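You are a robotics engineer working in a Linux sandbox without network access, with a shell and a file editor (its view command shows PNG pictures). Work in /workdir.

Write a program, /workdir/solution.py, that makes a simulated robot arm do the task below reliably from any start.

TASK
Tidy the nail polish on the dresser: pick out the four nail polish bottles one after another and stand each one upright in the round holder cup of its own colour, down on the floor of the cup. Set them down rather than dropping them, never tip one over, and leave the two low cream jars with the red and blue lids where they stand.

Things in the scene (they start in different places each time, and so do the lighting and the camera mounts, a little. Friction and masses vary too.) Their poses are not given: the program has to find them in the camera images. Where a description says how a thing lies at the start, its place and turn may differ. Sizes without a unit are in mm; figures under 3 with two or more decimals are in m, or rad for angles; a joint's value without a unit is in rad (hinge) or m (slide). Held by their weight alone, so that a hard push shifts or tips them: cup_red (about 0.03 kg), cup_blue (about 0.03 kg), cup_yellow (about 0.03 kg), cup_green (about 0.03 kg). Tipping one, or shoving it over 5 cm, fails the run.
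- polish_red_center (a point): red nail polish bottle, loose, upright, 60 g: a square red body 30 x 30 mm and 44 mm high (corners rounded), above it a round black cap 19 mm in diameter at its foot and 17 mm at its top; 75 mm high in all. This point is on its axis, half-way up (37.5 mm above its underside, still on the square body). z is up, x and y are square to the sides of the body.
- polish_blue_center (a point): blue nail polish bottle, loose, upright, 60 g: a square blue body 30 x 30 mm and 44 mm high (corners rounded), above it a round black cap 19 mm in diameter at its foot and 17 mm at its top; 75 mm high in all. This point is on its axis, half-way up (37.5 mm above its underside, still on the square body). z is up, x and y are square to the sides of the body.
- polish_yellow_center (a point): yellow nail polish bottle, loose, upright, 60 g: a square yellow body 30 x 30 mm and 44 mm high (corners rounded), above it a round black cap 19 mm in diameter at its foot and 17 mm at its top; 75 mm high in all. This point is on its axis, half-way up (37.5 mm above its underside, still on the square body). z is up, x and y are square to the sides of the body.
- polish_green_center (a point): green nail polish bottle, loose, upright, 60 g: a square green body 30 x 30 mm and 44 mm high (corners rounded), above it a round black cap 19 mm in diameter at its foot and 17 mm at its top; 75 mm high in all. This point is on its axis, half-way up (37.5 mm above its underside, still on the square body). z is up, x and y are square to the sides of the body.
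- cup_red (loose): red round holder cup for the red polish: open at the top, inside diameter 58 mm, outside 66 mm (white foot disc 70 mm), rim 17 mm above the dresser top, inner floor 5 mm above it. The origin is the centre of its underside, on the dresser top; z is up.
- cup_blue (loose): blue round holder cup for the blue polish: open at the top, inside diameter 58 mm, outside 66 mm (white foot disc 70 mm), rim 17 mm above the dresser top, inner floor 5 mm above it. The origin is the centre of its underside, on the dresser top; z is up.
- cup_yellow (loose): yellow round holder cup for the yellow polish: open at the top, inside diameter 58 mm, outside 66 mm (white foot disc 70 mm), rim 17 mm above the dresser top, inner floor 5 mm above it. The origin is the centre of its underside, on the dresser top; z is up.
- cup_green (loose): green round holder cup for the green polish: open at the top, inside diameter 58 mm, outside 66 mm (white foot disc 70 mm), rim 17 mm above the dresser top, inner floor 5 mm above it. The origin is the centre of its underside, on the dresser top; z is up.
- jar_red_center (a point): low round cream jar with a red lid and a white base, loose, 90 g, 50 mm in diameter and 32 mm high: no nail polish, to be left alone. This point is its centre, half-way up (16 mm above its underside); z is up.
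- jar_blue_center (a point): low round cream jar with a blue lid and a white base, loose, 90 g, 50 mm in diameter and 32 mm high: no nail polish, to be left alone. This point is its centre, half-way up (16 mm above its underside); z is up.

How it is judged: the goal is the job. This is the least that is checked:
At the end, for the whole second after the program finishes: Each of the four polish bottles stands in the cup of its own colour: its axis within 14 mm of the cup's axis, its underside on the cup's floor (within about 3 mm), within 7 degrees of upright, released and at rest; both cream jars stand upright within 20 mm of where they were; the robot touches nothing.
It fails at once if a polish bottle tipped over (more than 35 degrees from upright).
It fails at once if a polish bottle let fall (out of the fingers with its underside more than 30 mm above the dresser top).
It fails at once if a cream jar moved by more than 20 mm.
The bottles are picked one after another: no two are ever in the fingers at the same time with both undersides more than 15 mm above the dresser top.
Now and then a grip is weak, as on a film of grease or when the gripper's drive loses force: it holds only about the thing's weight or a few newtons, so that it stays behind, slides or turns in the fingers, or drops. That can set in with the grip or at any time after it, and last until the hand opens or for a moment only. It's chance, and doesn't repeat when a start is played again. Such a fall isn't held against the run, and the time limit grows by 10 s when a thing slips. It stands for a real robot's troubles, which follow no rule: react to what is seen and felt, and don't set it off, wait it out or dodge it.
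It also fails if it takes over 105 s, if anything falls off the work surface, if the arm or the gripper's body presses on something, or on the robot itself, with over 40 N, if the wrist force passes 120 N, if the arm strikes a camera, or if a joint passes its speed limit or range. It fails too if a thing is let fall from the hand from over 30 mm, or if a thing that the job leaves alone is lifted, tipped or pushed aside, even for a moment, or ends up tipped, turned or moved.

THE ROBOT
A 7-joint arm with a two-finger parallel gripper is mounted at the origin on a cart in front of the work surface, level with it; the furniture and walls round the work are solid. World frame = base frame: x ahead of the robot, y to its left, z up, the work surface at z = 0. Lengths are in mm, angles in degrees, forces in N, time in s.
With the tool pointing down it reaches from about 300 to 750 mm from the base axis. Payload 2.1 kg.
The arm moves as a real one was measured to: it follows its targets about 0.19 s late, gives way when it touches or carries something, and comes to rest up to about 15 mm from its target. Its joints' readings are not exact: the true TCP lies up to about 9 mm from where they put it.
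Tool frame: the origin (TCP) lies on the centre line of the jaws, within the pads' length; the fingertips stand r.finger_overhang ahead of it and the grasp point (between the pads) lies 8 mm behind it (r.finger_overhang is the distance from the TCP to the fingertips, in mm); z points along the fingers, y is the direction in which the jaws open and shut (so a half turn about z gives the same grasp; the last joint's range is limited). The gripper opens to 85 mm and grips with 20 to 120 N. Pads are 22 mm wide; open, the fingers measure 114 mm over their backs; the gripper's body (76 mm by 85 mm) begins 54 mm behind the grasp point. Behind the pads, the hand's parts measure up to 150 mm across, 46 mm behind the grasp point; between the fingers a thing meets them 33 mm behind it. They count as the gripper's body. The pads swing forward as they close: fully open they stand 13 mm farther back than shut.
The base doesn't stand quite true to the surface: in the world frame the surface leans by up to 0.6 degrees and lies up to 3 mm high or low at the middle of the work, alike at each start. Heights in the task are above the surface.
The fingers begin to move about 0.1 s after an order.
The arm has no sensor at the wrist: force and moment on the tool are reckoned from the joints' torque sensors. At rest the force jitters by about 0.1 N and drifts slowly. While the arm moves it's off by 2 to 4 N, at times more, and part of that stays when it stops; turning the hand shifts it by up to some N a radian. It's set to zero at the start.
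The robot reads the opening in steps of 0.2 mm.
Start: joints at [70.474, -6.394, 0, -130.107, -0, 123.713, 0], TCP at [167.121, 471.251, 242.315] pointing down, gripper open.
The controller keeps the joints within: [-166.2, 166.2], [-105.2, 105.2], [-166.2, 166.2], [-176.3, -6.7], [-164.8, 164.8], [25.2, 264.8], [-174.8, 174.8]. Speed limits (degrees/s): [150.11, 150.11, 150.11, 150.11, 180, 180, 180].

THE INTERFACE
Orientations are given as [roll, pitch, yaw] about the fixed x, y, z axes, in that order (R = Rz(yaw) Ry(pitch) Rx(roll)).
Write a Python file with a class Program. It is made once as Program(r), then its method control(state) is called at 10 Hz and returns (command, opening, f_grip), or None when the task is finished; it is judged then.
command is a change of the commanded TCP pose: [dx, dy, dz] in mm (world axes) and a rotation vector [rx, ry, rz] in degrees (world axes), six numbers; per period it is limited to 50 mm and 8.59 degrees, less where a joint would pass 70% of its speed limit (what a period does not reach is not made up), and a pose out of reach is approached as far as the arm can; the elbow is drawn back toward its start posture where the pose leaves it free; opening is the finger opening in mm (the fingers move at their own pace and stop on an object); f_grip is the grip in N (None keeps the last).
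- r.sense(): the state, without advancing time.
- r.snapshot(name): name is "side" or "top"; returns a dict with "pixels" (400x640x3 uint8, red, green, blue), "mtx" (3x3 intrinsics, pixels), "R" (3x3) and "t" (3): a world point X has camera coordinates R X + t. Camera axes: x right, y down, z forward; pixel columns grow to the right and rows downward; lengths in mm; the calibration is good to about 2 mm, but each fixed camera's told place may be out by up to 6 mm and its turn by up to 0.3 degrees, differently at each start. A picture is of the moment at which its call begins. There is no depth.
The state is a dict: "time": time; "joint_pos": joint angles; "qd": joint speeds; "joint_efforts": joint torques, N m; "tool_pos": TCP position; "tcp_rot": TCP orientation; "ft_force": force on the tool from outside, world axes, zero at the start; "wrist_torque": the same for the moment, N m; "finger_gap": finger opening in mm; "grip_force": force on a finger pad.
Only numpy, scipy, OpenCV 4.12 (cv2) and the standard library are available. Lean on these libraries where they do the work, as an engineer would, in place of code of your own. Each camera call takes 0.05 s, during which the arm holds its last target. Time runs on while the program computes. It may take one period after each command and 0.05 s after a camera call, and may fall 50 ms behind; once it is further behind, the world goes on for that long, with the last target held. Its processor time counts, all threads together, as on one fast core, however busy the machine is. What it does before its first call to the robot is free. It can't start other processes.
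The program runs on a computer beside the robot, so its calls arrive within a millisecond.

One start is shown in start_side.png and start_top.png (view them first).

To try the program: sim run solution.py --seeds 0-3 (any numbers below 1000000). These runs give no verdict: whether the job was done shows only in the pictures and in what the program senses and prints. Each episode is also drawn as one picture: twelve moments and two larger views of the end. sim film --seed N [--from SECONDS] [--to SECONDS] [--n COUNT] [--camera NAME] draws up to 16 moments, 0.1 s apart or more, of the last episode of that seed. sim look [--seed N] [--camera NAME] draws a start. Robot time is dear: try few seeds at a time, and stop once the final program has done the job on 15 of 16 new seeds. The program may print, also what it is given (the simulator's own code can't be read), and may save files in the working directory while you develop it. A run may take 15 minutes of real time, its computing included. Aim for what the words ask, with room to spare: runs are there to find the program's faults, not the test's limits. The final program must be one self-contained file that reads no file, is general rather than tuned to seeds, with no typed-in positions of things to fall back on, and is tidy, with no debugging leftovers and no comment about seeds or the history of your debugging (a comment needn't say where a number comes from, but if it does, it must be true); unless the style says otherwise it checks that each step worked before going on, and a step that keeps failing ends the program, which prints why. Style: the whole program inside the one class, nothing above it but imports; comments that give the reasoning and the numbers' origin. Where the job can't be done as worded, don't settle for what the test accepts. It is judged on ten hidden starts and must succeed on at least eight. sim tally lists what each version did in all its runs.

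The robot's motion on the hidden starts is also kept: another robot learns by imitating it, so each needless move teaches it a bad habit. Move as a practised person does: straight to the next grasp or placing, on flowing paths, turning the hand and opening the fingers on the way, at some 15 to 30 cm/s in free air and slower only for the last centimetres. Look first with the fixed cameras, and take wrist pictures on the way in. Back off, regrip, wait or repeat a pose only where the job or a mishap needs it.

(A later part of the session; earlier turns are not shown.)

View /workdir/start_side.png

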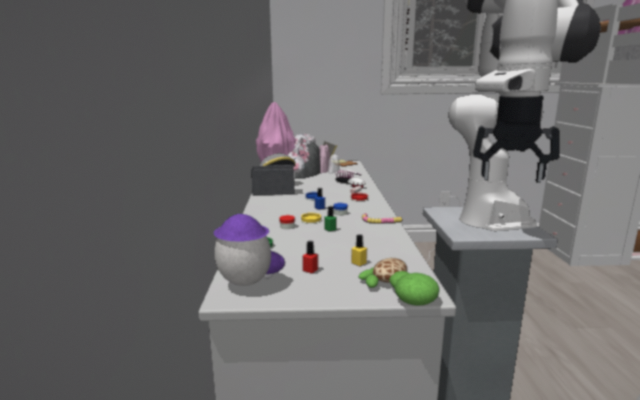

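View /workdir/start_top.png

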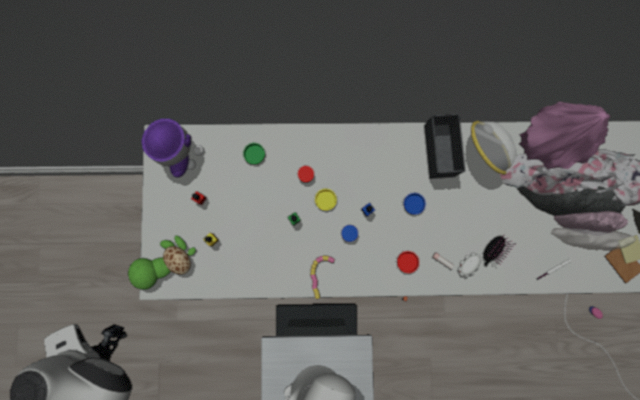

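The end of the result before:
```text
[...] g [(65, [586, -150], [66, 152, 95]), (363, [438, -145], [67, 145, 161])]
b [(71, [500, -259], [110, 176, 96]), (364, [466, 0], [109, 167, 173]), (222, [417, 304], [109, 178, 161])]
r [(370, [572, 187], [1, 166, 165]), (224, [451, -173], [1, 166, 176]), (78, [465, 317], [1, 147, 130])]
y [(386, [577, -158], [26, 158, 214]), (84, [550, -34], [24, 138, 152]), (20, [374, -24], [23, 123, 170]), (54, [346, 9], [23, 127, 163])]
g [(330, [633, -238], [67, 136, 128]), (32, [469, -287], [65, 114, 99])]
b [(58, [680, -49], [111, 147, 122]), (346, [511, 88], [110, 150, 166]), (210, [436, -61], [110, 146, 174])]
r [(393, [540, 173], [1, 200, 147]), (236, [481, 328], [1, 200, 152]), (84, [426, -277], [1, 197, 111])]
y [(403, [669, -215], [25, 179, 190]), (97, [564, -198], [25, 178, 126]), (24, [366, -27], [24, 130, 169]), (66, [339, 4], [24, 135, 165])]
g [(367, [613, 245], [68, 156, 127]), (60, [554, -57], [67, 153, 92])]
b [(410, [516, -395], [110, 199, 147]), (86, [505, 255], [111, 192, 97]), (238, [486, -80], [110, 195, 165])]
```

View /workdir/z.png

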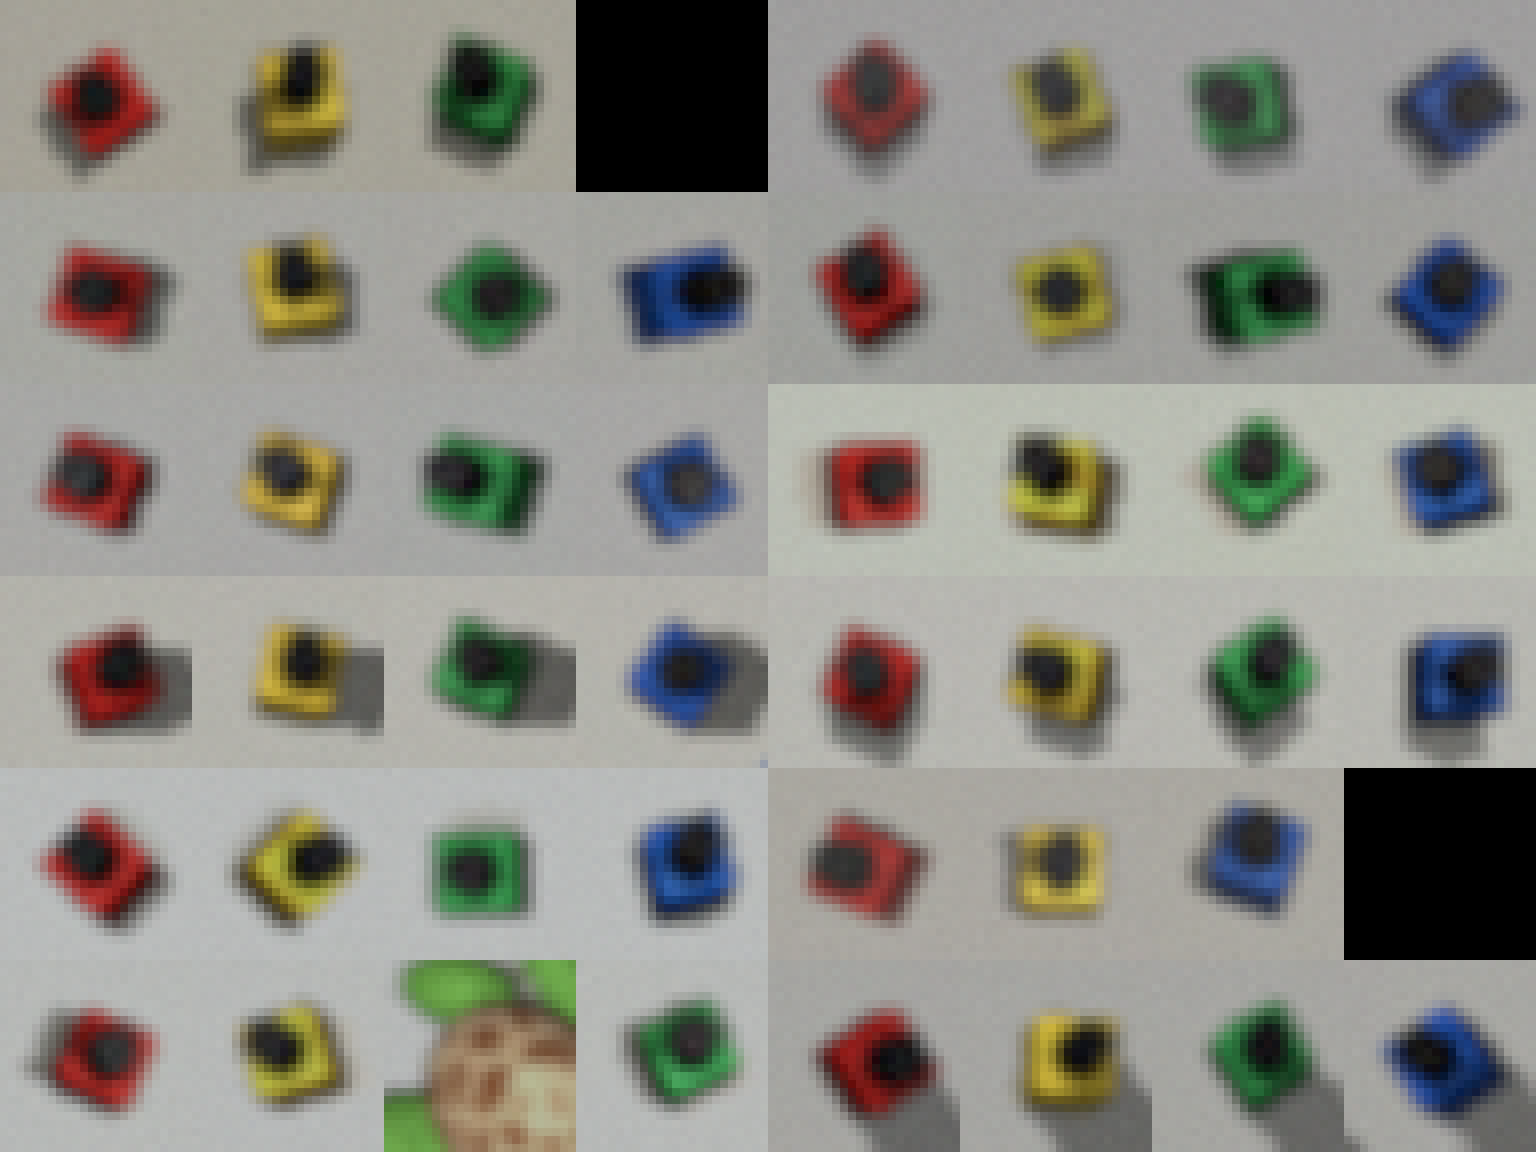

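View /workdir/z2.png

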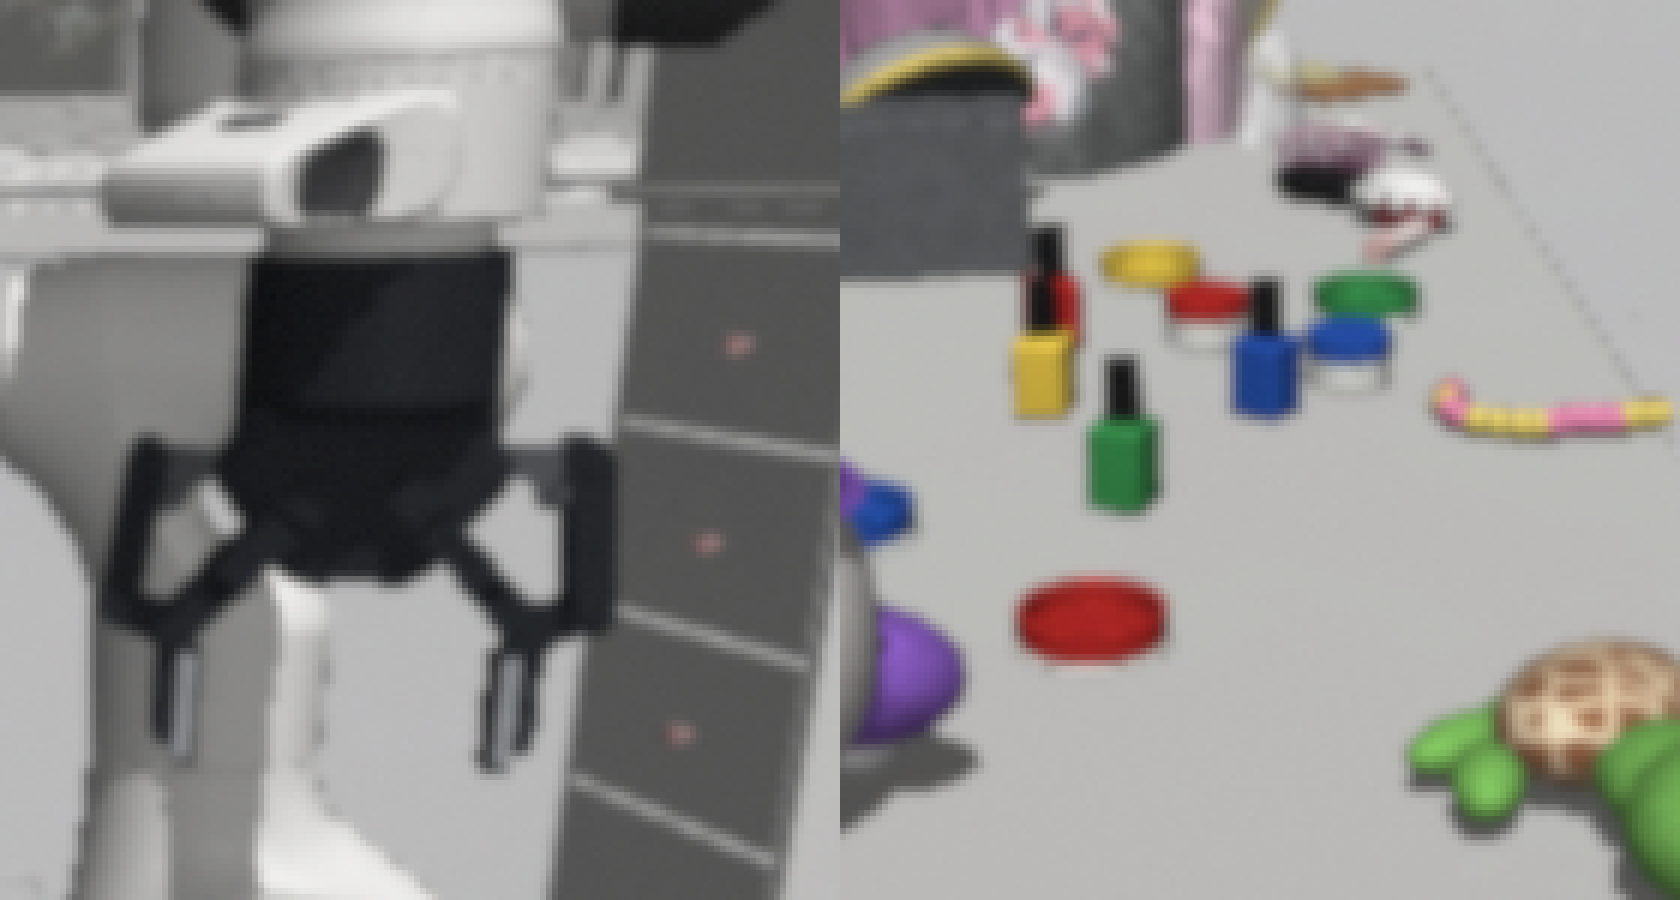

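```bash
cd /workdir; cat > probe2.py <<'E'
import numpy as np, pickle, time
class Program:
    def __init__(s,r):
        s.r=r; s.g=s.run(); s.log=[]; s.ims=[]
    def snap(s):
        s.ims.append((s.r.sense(),s.r.snapshot('top'),s.r.sense(),s.r.snapshot('side')))
    def run(s):
        s.snap()
        p=np.array([167.121,471.251,242.315,70.474])
        for g,o in [([480,300,120,90],85),([650,100,120,120],60),([450,0,120,60],60),([500,-300,120,90],30),([500,-300,200,90],30),([500,-300,120,90],30),([505,-295,120,90],30),([620,-120,120,0],60),([430,180,120,-60],30),([600,0,120,-90],60)]:
            g=np.array(g,float);n=int(max(6,np.linalg.norm((g-p)[:3])/20,abs(g[3]-p[3])/4));a=p.copy()
            for i in range(1,n+13):
                u=min(1,i/n);q=a+(g-a)*(3*u*u-2*u**3);d=q-p;p=q
                s.log.append((s.st,p.copy(),o))
                yield [*d[:3],0,0,d[3]],o,40
            s.snap()
        pickle.dump((s.log,s.ims),open('d/m%d.pkl'%(time.time()*1000),'wb'))
    def control(s,st):
        s.st=st
        return next(s.g,None)
E
time sim run probe2.py --seeds 0-1; cat > v3.py <<'E'
import pickle,glob,cv2,numpy as np
np.set_printoptions(precision=1,suppress=True,linewidth=200)
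for k,f in enumerate(sorted(glob.glob('d/m*.pkl'))):
    log,ims=pickle.load(open(f,'rb'))
    for i,(st,p,o) in enumerate(log):
        if (k==0 and i<150) or i==len(log)-1 or log[i+1][0]['time']-st['time']>.15: print('%.2f'%st['time'],p,st['tool_pos']-p[:3],st['tcp_rot'],st['ft_force'],round(st['finger_gap'],1))
    if k==0:
        for j,n in((1,'top'),(3,'side')):
            T=[]
            for I in ims[1:5]+ims[-3:]+ims[:1]:
                c=I[j];u=c['mtx']@(c['R']@I[0]['tool_pos']+c['t']);u=u[:2]/u[2]
                a=cv2.resize(cv2.getRectSubPix(c['pixels'][...,::-1].copy(),(110,110),tuple(u)),None,fx=4,fy=4,interpolation=cv2.INTER_CUBIC);cv2.circle(a,(220,220),3,(0,0,255),-1);T.append(a)
            cv2.imwrite(n+'_g.png',np.vstack([np.hstack(T[:4]),np.hstack(T[4:])]))
E
python3 v3.py; python3 -c "import matplotlib"
```

View /workdir/top_g.png

View /workdir/side_g.png

```text
seed 0: ran (27.4 s)
  peaks (forces smoothed over 0.04 s; joint_speed as a share of its limit): {'wrist_N': 1.32, 'joint_speed': 0.47}
seed 1: ran (27.4 s)
  peaks (forces smoothed over 0.04 s; joint_speed as a share of its limit): {'wrist_N': 1.32, 'joint_speed': 0.47}
seed 0 drawn, picture: /workdir/pics/film_14_0.png
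seed 1 drawn, picture: /workdir/pics/film_14_1.png
2 run
0.00 [169.9 469.7 241.2  70.6] [-2.9  1.2 -0.1] [180.    0.1  70.5] [0. 0. 0.] 85.5
0.20 [177.9 465.4 238.1  71.1] [-10.8   5.6   3. ] [-180.     0.1   70.5] [-0.  -0.  -0.1] 85.5
0.30 [190.3 458.6 233.3  71.9] [-23.1  12.2   7.8] [-180.     0.1   70.5] [-0.6 -0.4  0.4] 85.1
0.40 [206.6 449.6 226.9  72.9] [-37.5  19.4  13.1] [-180.     0.3   70.5] [-1.1  0.1  0.7] 85.1
0.50 [226.1 439.  219.2  74.2] [-50.4  25.2  18.1] [-179.9    0.6   70.9] [-1.6  0.5 -0.4] 85.1
0.60 [248.2 426.9 210.6  75.5] [-59.9  30.3  22.3] [-179.8    0.7   71.5] [-1.5  0.4 -0.2] 85.1
0.70 [272.3 413.7 201.2  77. ] [-66.4  34.2  25.5] [-179.6    0.7   72.4] [-1.9  0.8 -0.5] 85.1
0.80 [297.6 399.8 191.3  78.6] [-70.8  36.8  27.6] [-179.4    0.6   73.5] [-1.3  1.  -0.3] 85.1
0.90 [323.6 385.6 181.2  80.2] [-73.6  38.3  28.9] [-179.3    0.5   74.7] [-1.   1.1 -0.6] 85.1
1.00 [349.5 371.4 171.   81.9] [-75.   38.6  29.6] [-179.3    0.5   76.1] [-1.8  0.8 -0.6] 85.1
1.10 [374.8 357.6 161.1  83.4] [-74.8  37.8  29.8] [-179.4    0.4   77.7] [-1.2  1.  -0.3] 85.1
1.20 [398.9 344.4 151.7  84.9] [-73.4  35.   28.6] [-179.5    0.4   79.4] [-0.6  1.1 -0.6] 85.1
1.30 [421.  332.3 143.1  86.3] [-70.9  30.2  26.4] [-179.8    0.5   81.1] [-2.3  0.6 -0.1] 85.1
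1.40 [440.5 321.6 135.4  87.5] [-66.8  25.3  24.2] [-179.9    0.6   82.7] [-1.7  1.7 -0.8] 85.1
1.50 [456.8 312.7 129.1  88.6] [-60.7  20.8  21.8] [-179.9    0.7   84.2] [-1.7  1.6 -0.5] 85.1
1.60 [469.3 305.9 124.2  89.3] [-52.3  15.8  18.6] [-179.9    0.7   85.6] [-1.3  1.3 -1.1] 85.1
1.70 [477.2 301.5 121.1  89.8] [-41.8  10.1  14.3] [-179.8    0.7   86.8] [-2.6 -0.1 -0.3] 85.1
1.80 [480. 300. 120.  90.] [-28.8   3.1   8.8] [-179.8    0.8   87.8] [-1.5 -0.4 -0.6] 85.1
1.90 [480. 300. 120.  90.] [-16.4  -3.8   3.5] [-179.8    0.9   88.5] [-1.2 -0.2 -0.7] 85.1
2.00 [480. 300. 120.  90.] [-8.2 -8.1 -0.2] [-179.7    1.1   88.9] [-1.7  0.7 -1.5] 85.1
2.10 [480. 300. 120.  90.] [-4.6 -9.  -2. ] [-179.7    1.1   89.2] [-2.4  0.3 -1.5] 85.1
2.20 [480. 300. 120.  90.] [-4.1 -7.5 -2.4] [-179.7    1.    89.3] [-2.3  0.9 -1.2] 85.1
2.30 [480. 300. 120.  90.] [-4.7 -5.4 -2.1] [-179.7    0.9   89.5] [-3.1  1.  -0.6] 85.1
2.40 [480. 300. 120.  90.] [-5.1 -4.1 -2. ] [-179.6    0.8   89.6] [-2.5  0.3 -1.5] 85.1
2.50 [480. 300. 120.  90.] [-5.3 -3.7 -2.1] [-179.6    0.7   89.6] [-2.2 -0.1 -1.4] 85.1
2.60 [480. 300. 120.  90.] [-5.3 -3.6 -2.2] [-179.5    0.6   89.5] [-1.9 -0.1 -1.2] 85.1
2.70 [480. 300. 120.  90.] [-5.3 -3.6 -2.3] [-179.5    0.6   89.5] [-1.8 -0.2 -1.3] 85.1
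2.80 [480. 300. 120.  90.] [-5.3 -3.5 -2.4] [-179.4    0.5   89.5] [-1.8 -0.3 -1.2] 85.1
2.90 [480. 300. 120.  90.] [-5.4 -3.2 -2.5] [-179.3    0.4   89.5] [-1.6 -0.4 -1. ] 85.1
3.00 [480. 300. 120.  90.] [-5.5 -3.  -2.6] [-179.3    0.3   89.5] [-1.4 -0.1 -1. ] 85.1
3.10 [482.9 296.6 120.   90.5] [-8.5  0.7 -2.6] [-179.2    0.3   89.5] [-0.8  0.1 -1.1] 85.1
3.30 [490.8 287.3 120.   91.9] [-16.6  10.3  -2.7] [-179.2    0.2   89.5] [-1.1 -0.2 -0.9] 85.1
3.40 [503.  273.  120.   94.1] [-28.1  24.   -2.6] [-179.2    0.1   89.5] [-2.3  0.4 -0.5] 72.9
3.50 [518.4 254.8 120.   96.8] [-40.5  38.5  -2.1] [-179.2    0.    90.2] [-3.6  2.4 -0.4] 60.4
3.60 [536.1 234.  120.   99.9] [-50.7  50.4  -1.2] [-179.4   -0.1   91.7] [-3.6  0.9 -1.4] 60.0
3.70 [555.2 211.5 120.  103.3] [-57.2  58.3  -0.3] [-179.6   -0.2   93.8] [-3.   1.6 -0.6] 60.0
3.80 [574.8 188.5 120.  106.7] [-60.2  62.    0.2] [-180.    -0.2   96.4] [-3.4  0.7  0. ] 60.0
3.90 [593.9 166.  120.  110.1] [-60.1  62.2   0.4] [179.6  -0.2  99.4] [-3.3  1.  -0.6] 60.0
4.00 [611.6 145.2 120.  113.2] [-57.6  59.    0.3] [179.2  -0.  102.6] [-3.7  1.6 -0.4] 60.0
4.10 [627.  127.  120.  115.9] [-53.7  52.6   0. ] [179.1   0.2 105.9] [-3.5 -0.3 -0.6] 60.0
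4.20 [639.2 112.7 120.  118.1] [-47.4  43.4  -0. ] [179.1   0.5 109.2] [-3.4  0.3  0.1] 60.0
4.30 [647.1 103.4 120.  119.5] [-38.6  31.8  -0.1] [179.2   0.7 112.1] [-2.9 -0.3 -1.9] 60.0
4.40 [650. 100. 120. 120.] [-27.   17.7  -0.4] [179.3   0.8 114.7] [-3.9 -0.6 -1. ] 60.0
4.50 [650. 100. 120. 120.] [-15.5   4.6  -1.1] [179.4   0.8 116.7] [-3.7 -1.4 -0.1] 60.0
4.60 [650. 100. 120. 120.] [-7.7 -3.2 -2.1] [179.4   0.7 117.9] [-4.  -0.9 -0.2] 60.0
4.70 [650. 100. 120. 120.] [-3.8 -5.3 -3.1] [179.5   0.6 118.6] [-4.4 -0.4  0. ] 60.0
4.80 [650. 100. 120. 120.] [-2.6 -3.6 -3.8] [179.4   0.5 118.9] [-4.7 -0.7 -0.7] 60.0
4.90 [650. 100. 120. 120.] [-2.6 -0.8 -3.8] [179.4   0.4 119.1] [-4.4 -0.7 -0.8] 60.0
5.00 [650. 100. 120. 120.] [-2.7  1.1 -3.6] [179.4   0.3 119.2] [-4.8 -0.9 -1.1] 60.0
5.10 [650. 100. 120. 120.] [-2.7  1.8 -3.5] [179.3   0.2 119.2] [-4.5 -1.1 -0.7] 60.0
5.20 [650. 100. 120. 120.] [-2.6  1.8 -3.5] [179.3   0.1 119.2] [-4.8 -1.5 -0.4] 60.0
5.30 [650. 100. 120. 120.] [-2.6  1.6 -3.6] [179.3  -0.  119.1] [-4.4 -1.3 -0.5] 60.0
5.40 [650. 100. 120. 120.] [-2.6  1.5 -3.6] [179.3  -0.1 119.1] [-4.5 -1.1 -0.5] 60.0
5.50 [650. 100. 120. 120.] [-2.5  1.5 -3.7] [179.3  -0.1 119.2] [-4.5 -1.3 -0.6] 60.0
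5.60 [650. 100. 120. 120.] [-2.5  1.6 -3.7] [179.3  -0.1 119.2] [-4.5 -1.3 -0.5] 60.0
5.70 [647.5  98.7 120.  119.2] [ 0.   2.9 -3.7] [179.3  -0.1 119.3] [-4.5 -1.4 -0.6] 60.0
5.90 [640.3  95.1 120.  117.1] [ 7.2  6.5 -3.8] [179.2  -0.1 119.4] [-4.3 -1.2 -0.5] 60.0
6.00 [629.2  89.6 120.  113.8] [18.3 11.6 -3.8] [179.2  -0.1 119.3] [-4.1 -0.6 -0.6] 60.0
6.10 [614.9  82.5 120.  109.5] [32.3 17.3 -4.3] [179.3  -0.2 118.5] [-3.8  0.8 -0.7] 60.0
6.20 [598.1  74.1 120.  104.4] [45.1 22.8 -7. ] [179.7  -0.4 116.4] [-1.8 -0.2 -0. ] 60.0
6.30 [579.6  64.8 120.   98.9] [ 54.2  27.  -10. ] [-179.5   -0.6  113.2] [-3.   1.  -0.3] 60.0
6.40 [560.  55. 120.  93.] [ 61.7  29.3 -11.4] [-179.    -0.5  109.1] [-2.5  0.3 -0.3] 60.0
6.50 [540.  45. 120.  87.] [ 66.8  30.  -11.4] [-178.8   -0.4  104.2] [-2.9 -0.  -0.4] 60.0
6.60 [520.4  35.2 120.   81.1] [ 69.1  29.4 -10.7] [-178.7   -0.2   98.7] [-1.7 -0.3 -0.1] 60.0
6.70 [501.9  25.9 120.   75.6] [68.4 27.9 -9.8] [-178.6   -0.1   92.9] [-0.6  1.1 -0.6] 60.0
6.80 [485.1  17.5 120.   70.5] [64.9 25.9 -9. ] [-178.5   -0.1   86.9] [-2.   1.1 -1. ] 60.0
6.90 [470.8  10.4 120.   66.2] [58.8 23.3 -8.5] [-178.4    0.    81.2] [-0.9 -0.   1.8] 60.0
7.00 [459.7   4.9 120.   62.9] [50.3 20.1 -8.1] [-178.4    0.2   75.8] [-0.9  0.3 -1.1] 60.0
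7.10 [452.5   1.3 120.   60.8] [39.6 16.3 -7.8] [-178.4    0.3   71. ] [-0.7  1.1 -0.1] 60.0
7.20 [450.   0. 120.  60.] [26.7 11.3 -7.4] [-178.4    0.4   66.9] [ 0.4  1.5 -0.8] 60.0
7.30 [450.   0. 120.  60.] [14.6  6.5 -6.8] [-178.4    0.4   63.8] [ 0.2 -1.3 -0.9] 60.0
7.40 [450.   0. 120.  60.] [ 6.4  3.3 -6.1] [-178.5    0.3   61.9] [ 0.5 -0.3 -0.4] 60.0
7.50 [450.   0. 120.  60.] [ 2.3  1.7 -5.2] [-178.6    0.2   60.9] [ 1.4  0.6 -0.1] 60.0
7.60 [450.   0. 120.  60.] [ 0.9  1.1 -4.7] [-178.6    0.1   60.5] [ 1.8  0.9 -0.7] 60.0
7.70 [450.   0. 120.  60.] [ 0.7  1.1 -4.7] [-178.6    0.1   60.4] [ 2.   1.2 -0.9] 60.0
7.80 [450.   0. 120.  60.] [ 0.8  1.3 -4.8] [-178.6    0.1   60.3] [ 2.1  1.4 -1. ] 60.0
7.90 [450.   0. 120.  60.] [ 0.8  1.5 -4.7] [-178.7    0.1   60.3] [ 2.1  1.3 -0.8] 60.0
8.00 [450.   0. 120.  60.] [ 0.8  1.5 -4.7] [-178.7    0.1   60.3] [ 2.1  1.2 -0.7] 60.0
8.10 [450.   0. 120.  60.] [ 0.8  1.4 -4.7] [-178.7    0.1   60.3] [ 2.3  1.4 -0.8] 60.0
8.20 [450.   0. 120.  60.] [ 0.8  1.4 -4.7] [-178.7    0.1   60.3] [ 2.2  1.2 -0.7] 60.0
8.30 [450.   0. 120.  60.] [ 0.8  1.4 -4.7] [-178.7    0.1   60.3] [ 2.   1.1 -0.6] 60.0
8.40 [450.   0. 120.  60.] [ 0.8  1.3 -4.7] [-178.7    0.1   60.3] [ 1.9  1.1 -0.5] 60.0
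8.50 [450.6  -3.8 120.   60.4] [ 0.2  5.2 -4.7] [-178.7    0.2   60.3] [ 2.   1.1 -0.5] 60.0
8.70 [452.4 -14.6 120.   61.5] [-1.6 15.8 -4.7] [-178.7    0.2   60.3] [ 1.8  1.2 -0.4] 60.0
8.80 [455.2 -31.2 120.   63.1] [-4.3 31.6 -4.7] [-178.7    0.2   60.2] [ 1.8  1.5 -0.7] 46.8
8.90 [458.8 -52.6 120.   65.3] [-7.7 49.2 -4.6] [-178.7    0.2   60.3] [ 0.5  1.4 -0.8] 31.7
9.00 [463.  -77.8 120.   67.8] [-11.6  65.5  -4.5] [-178.8    0.1   61.3] [-0.4  1.4  0.1] 30.0
9.10 [ 467.6 -105.6  120.    70.6] [-15.7  77.7  -3.7] [-179.    -0.1   62.9] [ 0.   1.8 -1.5] 30.0
9.20 [ 472.5 -135.   120.    73.5] [-18.3  84.9  -1.7] [-179.3   -0.2   64.9] [-0.2  1.2 -0.1] 30.0
9.30 [ 477.5 -165.   120.    76.5] [-19.6  87.9   0.4] [-179.8   -0.3   67.4] [-0.4  1.3 -0.5] 30.0
9.40 [ 482.4 -194.4  120.    79.4] [-19.9  87.6   1.6] [179.7  -0.2  70.1] [-1.5  0.3 -0.3] 30.0
9.50 [ 487.  -222.2  120.    82.2] [-19.7  84.4   2. ] [179.3   0.1  73.1] [-0.5  1.6 -0.9] 30.0
9.60 [ 491.2 -247.4  120.    84.7] [-18.9  79.2   1.8] [179.    0.4  76. ] [-0.9 -0.3 -0.3] 30.0
9.70 [ 494.8 -268.8  120.    86.9] [-18.1  71.6   1.3] [179.    0.6  78.8] [-0.8  0.6 -1. ] 30.0
9.80 [ 497.6 -285.4  120.    88.5] [-16.7  61.1   0.8] [179.1   0.7  81.5] [-0.4  0.7  0.3] 30.0
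9.90 [ 499.4 -296.2  120.    89.6] [-14.7  47.2   0.4] [179.2   0.8  83.9] [-1.5  0.5  0.4] 30.0
10.00 [ 500. -300.  120.   90.] [-12.3  29.5  -0.1] [179.4   1.   86. ] [-2.2  0.2 -1.1] 30.0
10.10 [ 500. -300.  120.   90.] [-10.   12.6  -0.8] [179.6   1.1  87.5] [-1.1  0.6  1.3] 30.0
10.20 [ 500. -300.  120.   90.] [-8.   2.  -1.8] [179.7   1.2  88.5] [-2.5 -0.6 -1.2] 30.0
10.30 [ 500. -300.  120.   90.] [-6.  -1.9 -2.9] [179.8   1.1  89. ] [-1.6 -0.3 -0.2] 30.0
10.40 [ 500. -300.  120.   90.] [-4.2 -1.4 -3.7] [179.8   1.   89.2] [-2.1  0.6 -0.1] 30.0
10.50 [ 500. -300.  120.   90.] [-2.7  0.5 -3.8] [179.8   0.9  89.4] [-2.3  1.  -0.4] 30.0
10.60 [ 500. -300.  120.   90.] [-1.8  1.7 -3.8] [179.7   0.8  89.5] [-2.2  0.4 -0. ] 30.0
10.70 [ 500. -300.  120.   90.] [-1.4  2.1 -3.9] [179.6   0.7  89.5] [-1.9  0.2  0.1] 30.0
10.80 [ 500. -300.  120.   90.] [-1.4  2.1 -4. ] [179.6   0.6  89.5] [-2.2  0.2  0.3] 30.0
10.90 [ 500. -300.  120.   90.] [-1.3  2.1 -4.1] [179.5   0.5  89.4] [-2.3  0.4  0.5] 30.0
11.00 [ 500. -300.  120.   90.] [-1.2  2.2 -4.2] [179.5   0.4  89.4] [-2.1  0.4 -0.2] 30.0
11.10 [ 500. -300.  120.   90.] [-1.   2.4 -4.3] [179.4   0.3  89.4] [-2.4 -0.1 -0.3] 30.0
11.20 [ 500. -300.  120.   90.] [-0.8  2.7 -4.3] [179.4   0.2  89.4] [-2.7  0.  -0.7] 30.0
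11.30 [ 500.  -300.   125.9   90. ] [ -0.6   2.9 -10.3] [179.4   0.1  89.4] [-3.2 -0.1 -0.6] 30.0
11.50 [ 500.  -300.   140.7   90. ] [ -0.4   3.2 -25.2] [179.3   0.   89.4] [-3.1  0.  -1. ] 30.0
11.60 [ 500. -300.  160.   90.] [  0.    3.  -43.7] [179.3  -0.   89.4] [-3.2  0.4 -0.8] 30.0
11.70 [ 500.  -300.   179.3   90. ] [  1.2   2.3 -59.1] [179.5  -0.1  89.6] [-1.8  0.4 -1.9] 30.0
11.80 [ 500.  -300.   194.1   90. ] [  3.    1.3 -63.7] [179.6  -0.2  89.8] [-1.   0.9 -2.4] 30.0
11.90 [ 500. -300.  200.   90.] [  4.8   0.4 -52.4] [179.6  -0.3  90. ] [-0.5  0.1 -1.7] 30.0
12.00 [ 500. -300.  200.   90.] [  5.8  -0.  -32.1] [179.4  -0.3  90.2] [-1.7 -0.3 -1.1] 30.0
12.10 [ 500. -300.  200.   90.] [  5.8   0.  -14.7] [179.1  -0.3  90.3] [-2.   0.2  0.6] 30.0
12.20 [ 500. -300.  200.   90.] [ 5.   0.4 -5. ] [178.9  -0.3  90.3] [-2.2  0.8 -0.1] 30.0
12.30 [ 500. -300.  200.   90.] [ 4.4  0.6 -2.7] [178.9  -0.3  90.3] [-2.9  1.2 -0.3] 30.0
12.40 [ 500. -300.  200.   90.] [ 4.   0.9 -3. ] [179.   -0.3  90.3] [-3.   1.  -0.3] 30.0
12.50 [ 500. -300.  200.   90.] [ 4.   1.  -3.1] [179.1  -0.4  90.3] [-2.2  0.9 -0.2] 30.0
12.60 [ 500. -300.  200.   90.] [ 4.   1.1 -3.2] [179.1  -0.4  90.3] [-2.2  1.  -0.3] 30.0
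12.70 [ 500. -300.  200.   90.] [ 4.   1.2 -3.2] [179.1  -0.4  90.3] [-2.2  1.  -0.3] 30.0
12.80 [ 500. -300.  200.   90.] [ 4.   1.2 -3.3] [179.1  -0.4  90.3] [-2.1  1.2 -0.3] 30.0
12.90 [ 500. -300.  200.   90.] [ 3.9  1.1 -3.3] [179.1  -0.4  90.3] [-2.1  1.  -0.2] 30.0
13.00 [ 500. -300.  200.   90.] [ 3.9  1.1 -3.3] [179.1  -0.4  90.3] [-2.   0.9 -0.2] 30.0
13.10 [ 500. -300.  200.   90.] [ 3.9  1.1 -3.4] [179.1  -0.4  90.3] [-1.9  1.  -0.2] 30.0
13.20 [ 500.  -300.   194.1   90. ] [3.9 1.1 2.5] [179.1  -0.4  90.3] [-1.9  0.9 -0. ] 30.0
13.40 [ 500.  -300.   179.3   90. ] [ 3.9  1.1 17.3] [179.1  -0.4  90.3] [-2.2  0.8 -0. ] 30.0
13.50 [ 500. -300.  160.   90.] [ 3.4  1.5 35.6] [179.2  -0.5  90.3] [-2.2  1.   1. ] 30.0
13.60 [ 500.  -300.   140.7   90. ] [ 1.   2.8 49.7] [179.6  -0.7  90.3] [-1.4 -0.2  1.6] 30.0
13.70 [ 500.  -300.   125.9   90. ] [-0.9  3.6 52.9] [-180.    -0.9   90.3] [-1.9  0.   1.1] 30.0
13.80 [ 500. -300.  120.   90.] [-1.9  3.6 41.1] [-179.8   -0.9   90.3] [-1.5  0.3  1.3] 30.0
13.90 [ 500. -300.  120.   90.] [-2.7  3.7 20.9] [-179.5   -0.9   90.2] [-3.1  0.9 -0.2] 30.0
14.00 [ 500. -300.  120.   90.] [-3.4  3.8  4.1] [-179.2   -0.9   90.3] [-0.9  1.1 -0.8] 30.0
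14.10 [ 500. -300.  120.   90.] [-3.4  3.8 -5.2] [-179.    -1.    90.3] [-2.2  0.3 -0.3] 30.0
14.20 [ 500. -300.  120.   90.] [-3.2  3.8 -7.3] [-179.    -1.    90.3] [-2.4  0.5  0.1] 30.0
14.30 [ 500. -300.  120.   90.] [-2.7  3.6 -7.1] [-179.1   -1.    90.3] [-2.5  0.5  0.4] 30.0
14.40 [ 500. -300.  120.   90.] [-2.6  3.5 -7.1] [-179.2   -1.    90.3] [-2.4  0.3  0.5] 30.0
14.50 [ 500. -300.  120.   90.] [-2.5  3.5 -7.1] [-179.2   -1.    90.2] [-2.5  0.3  0.5] 30.0
14.60 [ 500. -300.  120.   90.] [-2.5  3.6 -7.1] [-179.2   -1.    90.2] [-2.5  0.1  0.4] 30.0
14.70 [ 500. -300.  120.   90.] [-2.4  3.7 -7.1] [-179.2   -1.    90.2] [-2.4  0.2  0.1] 30.0
14.80 [ 500. -300.  120.   90.] [-2.4  3.7 -7.1] [-179.2   -1.1   90.2] [-2.4  0.2  0. ] 30.0
14.90 [ 500. -300.  120.   90.] [-2.3  3.8 -7.1] [-179.2   -1.1   90.2] [-2.4  0.1  0.2] 30.0
15.00 [ 500. -300.  120.   90.] [-2.3  3.9 -7.1] [-179.2   -1.1   90.2] [-2.4  0.1  0.1] 30.0
15.10 [ 500.4 -299.6  120.    90. ] [-2.6  3.6 -7.2] [-179.3   -1.1   90.2] [-2.5  0.1  0.3] 30.0
15.30 [ 501.3 -298.7  120.    90. ] [-3.5  2.7 -7.2] [-179.3   -1.2   90.2] [-2.6 -0.2  0.3] 30.0
15.40 [ 502.5 -297.5  120.    90. ] [-4.7  1.6 -7.2] [-179.3   -1.2   90.2] [-2.8 -0.2  0.1] 30.0
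15.50 [ 503.7 -296.3  120.    90. ] [-5.6  0.9 -7.2] [-179.3   -1.2   90.3] [-3.1 -0.4  0.1] 30.0
15.60 [ 504.6 -295.4  120.    90. ] [-5.9  1.  -7.2] [-179.3   -1.2   90.3] [-2.3 -0.8 -0.2] 30.0
17.00 [ 505.7 -293.9  120.    89.5] [-3.7  3.4 -6.5] [-179.4   -1.1   90.3] [-2.6  0.9 -0.5] 30.0
20.50 [ 618.1 -117.   120.    -0.6] [ 0.1 -3.3 -2.8] [179.6  -0.8   0.6] [ 3.7 -3.   0.3] 60.0
23.50 [433.3 176.5 120.  -60.6] [-3.1  4.1 -5.9] [178.7   0.9 -59.8] [ 1.7 -7.9 -0.5] 30.0
25.90 [600.   0. 120. -90.] [-2.1 -1.4 -4.3] [-179.4   -0.4  -89.3] [-0.8 -9.   0.2] 60.0
0.00 [169.9 469.7 241.2  70.6] [-2.9  1.2 -0.1] [-180.     0.1   70.5] [0. 0. 0.] 85.5
3.10 [482.9 296.6 120.   90.5] [-8.5  0.7 -2.6] [-179.3    0.3   89.5] [ 0.1  1.7 -0.3] 85.1
5.70 [647.5  98.7 120.  119.2] [ 0.   2.9 -3.7] [179.3  -0.1 119.3] [1.1 2.5 1. ] 60.0
8.50 [450.6  -3.8 120.   60.4] [ 0.2  5.2 -4.7] [-178.7    0.2   60.3] [0.9 0.3 0.6] 60.0
11.30 [ 500.  -300.   125.9   90. ] [ -0.6   2.9 -10.3] [179.4   0.1  89.4] [ 1.3  0.4 -0.5] 30.0
13.20 [ 500.  -300.   194.1   90. ] [3.9 1.1 2.5] [179.1  -0.4  90.3] [0.5 1.2 0.9] 30.0
15.10 [ 500.4 -299.6  120.    90. ] [-2.6  3.5 -7.2] [-179.3   -1.1   90.2] [0.5 1.3 0.4] 30.0
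17.00 [ 505.7 -293.9  120.    89.5] [-3.7  3.4 -6.5] [-179.4   -1.1   90.3] [-1.   0.7 -0.2] 30.0
20.50 [ 618.1 -117.   120.    -0.6] [ 0.1 -3.3 -2.8] [179.6  -0.8   0.6] [-4.  -0.8 -0.7] 60.0
23.50 [433.3 176.5 120.  -60.6] [-3.1  4.1 -5.9] [178.7   0.9 -59.8] [-4.3  4.3  1. ] 30.0
25.90 [600.   0. 120. -90.] [-2.1 -1.4 -4.3] [-179.4   -0.4  -89.3] [-3.9  5.1  0. ] 60.0

real	0m40.605s
user	0m0.042s
sys	0m0.000s
Traceback (most recent call last):
  File "<string>", line 1, in <module>
    import matplotlib
ModuleNotFoundError: No module named 'matplotlib'
```

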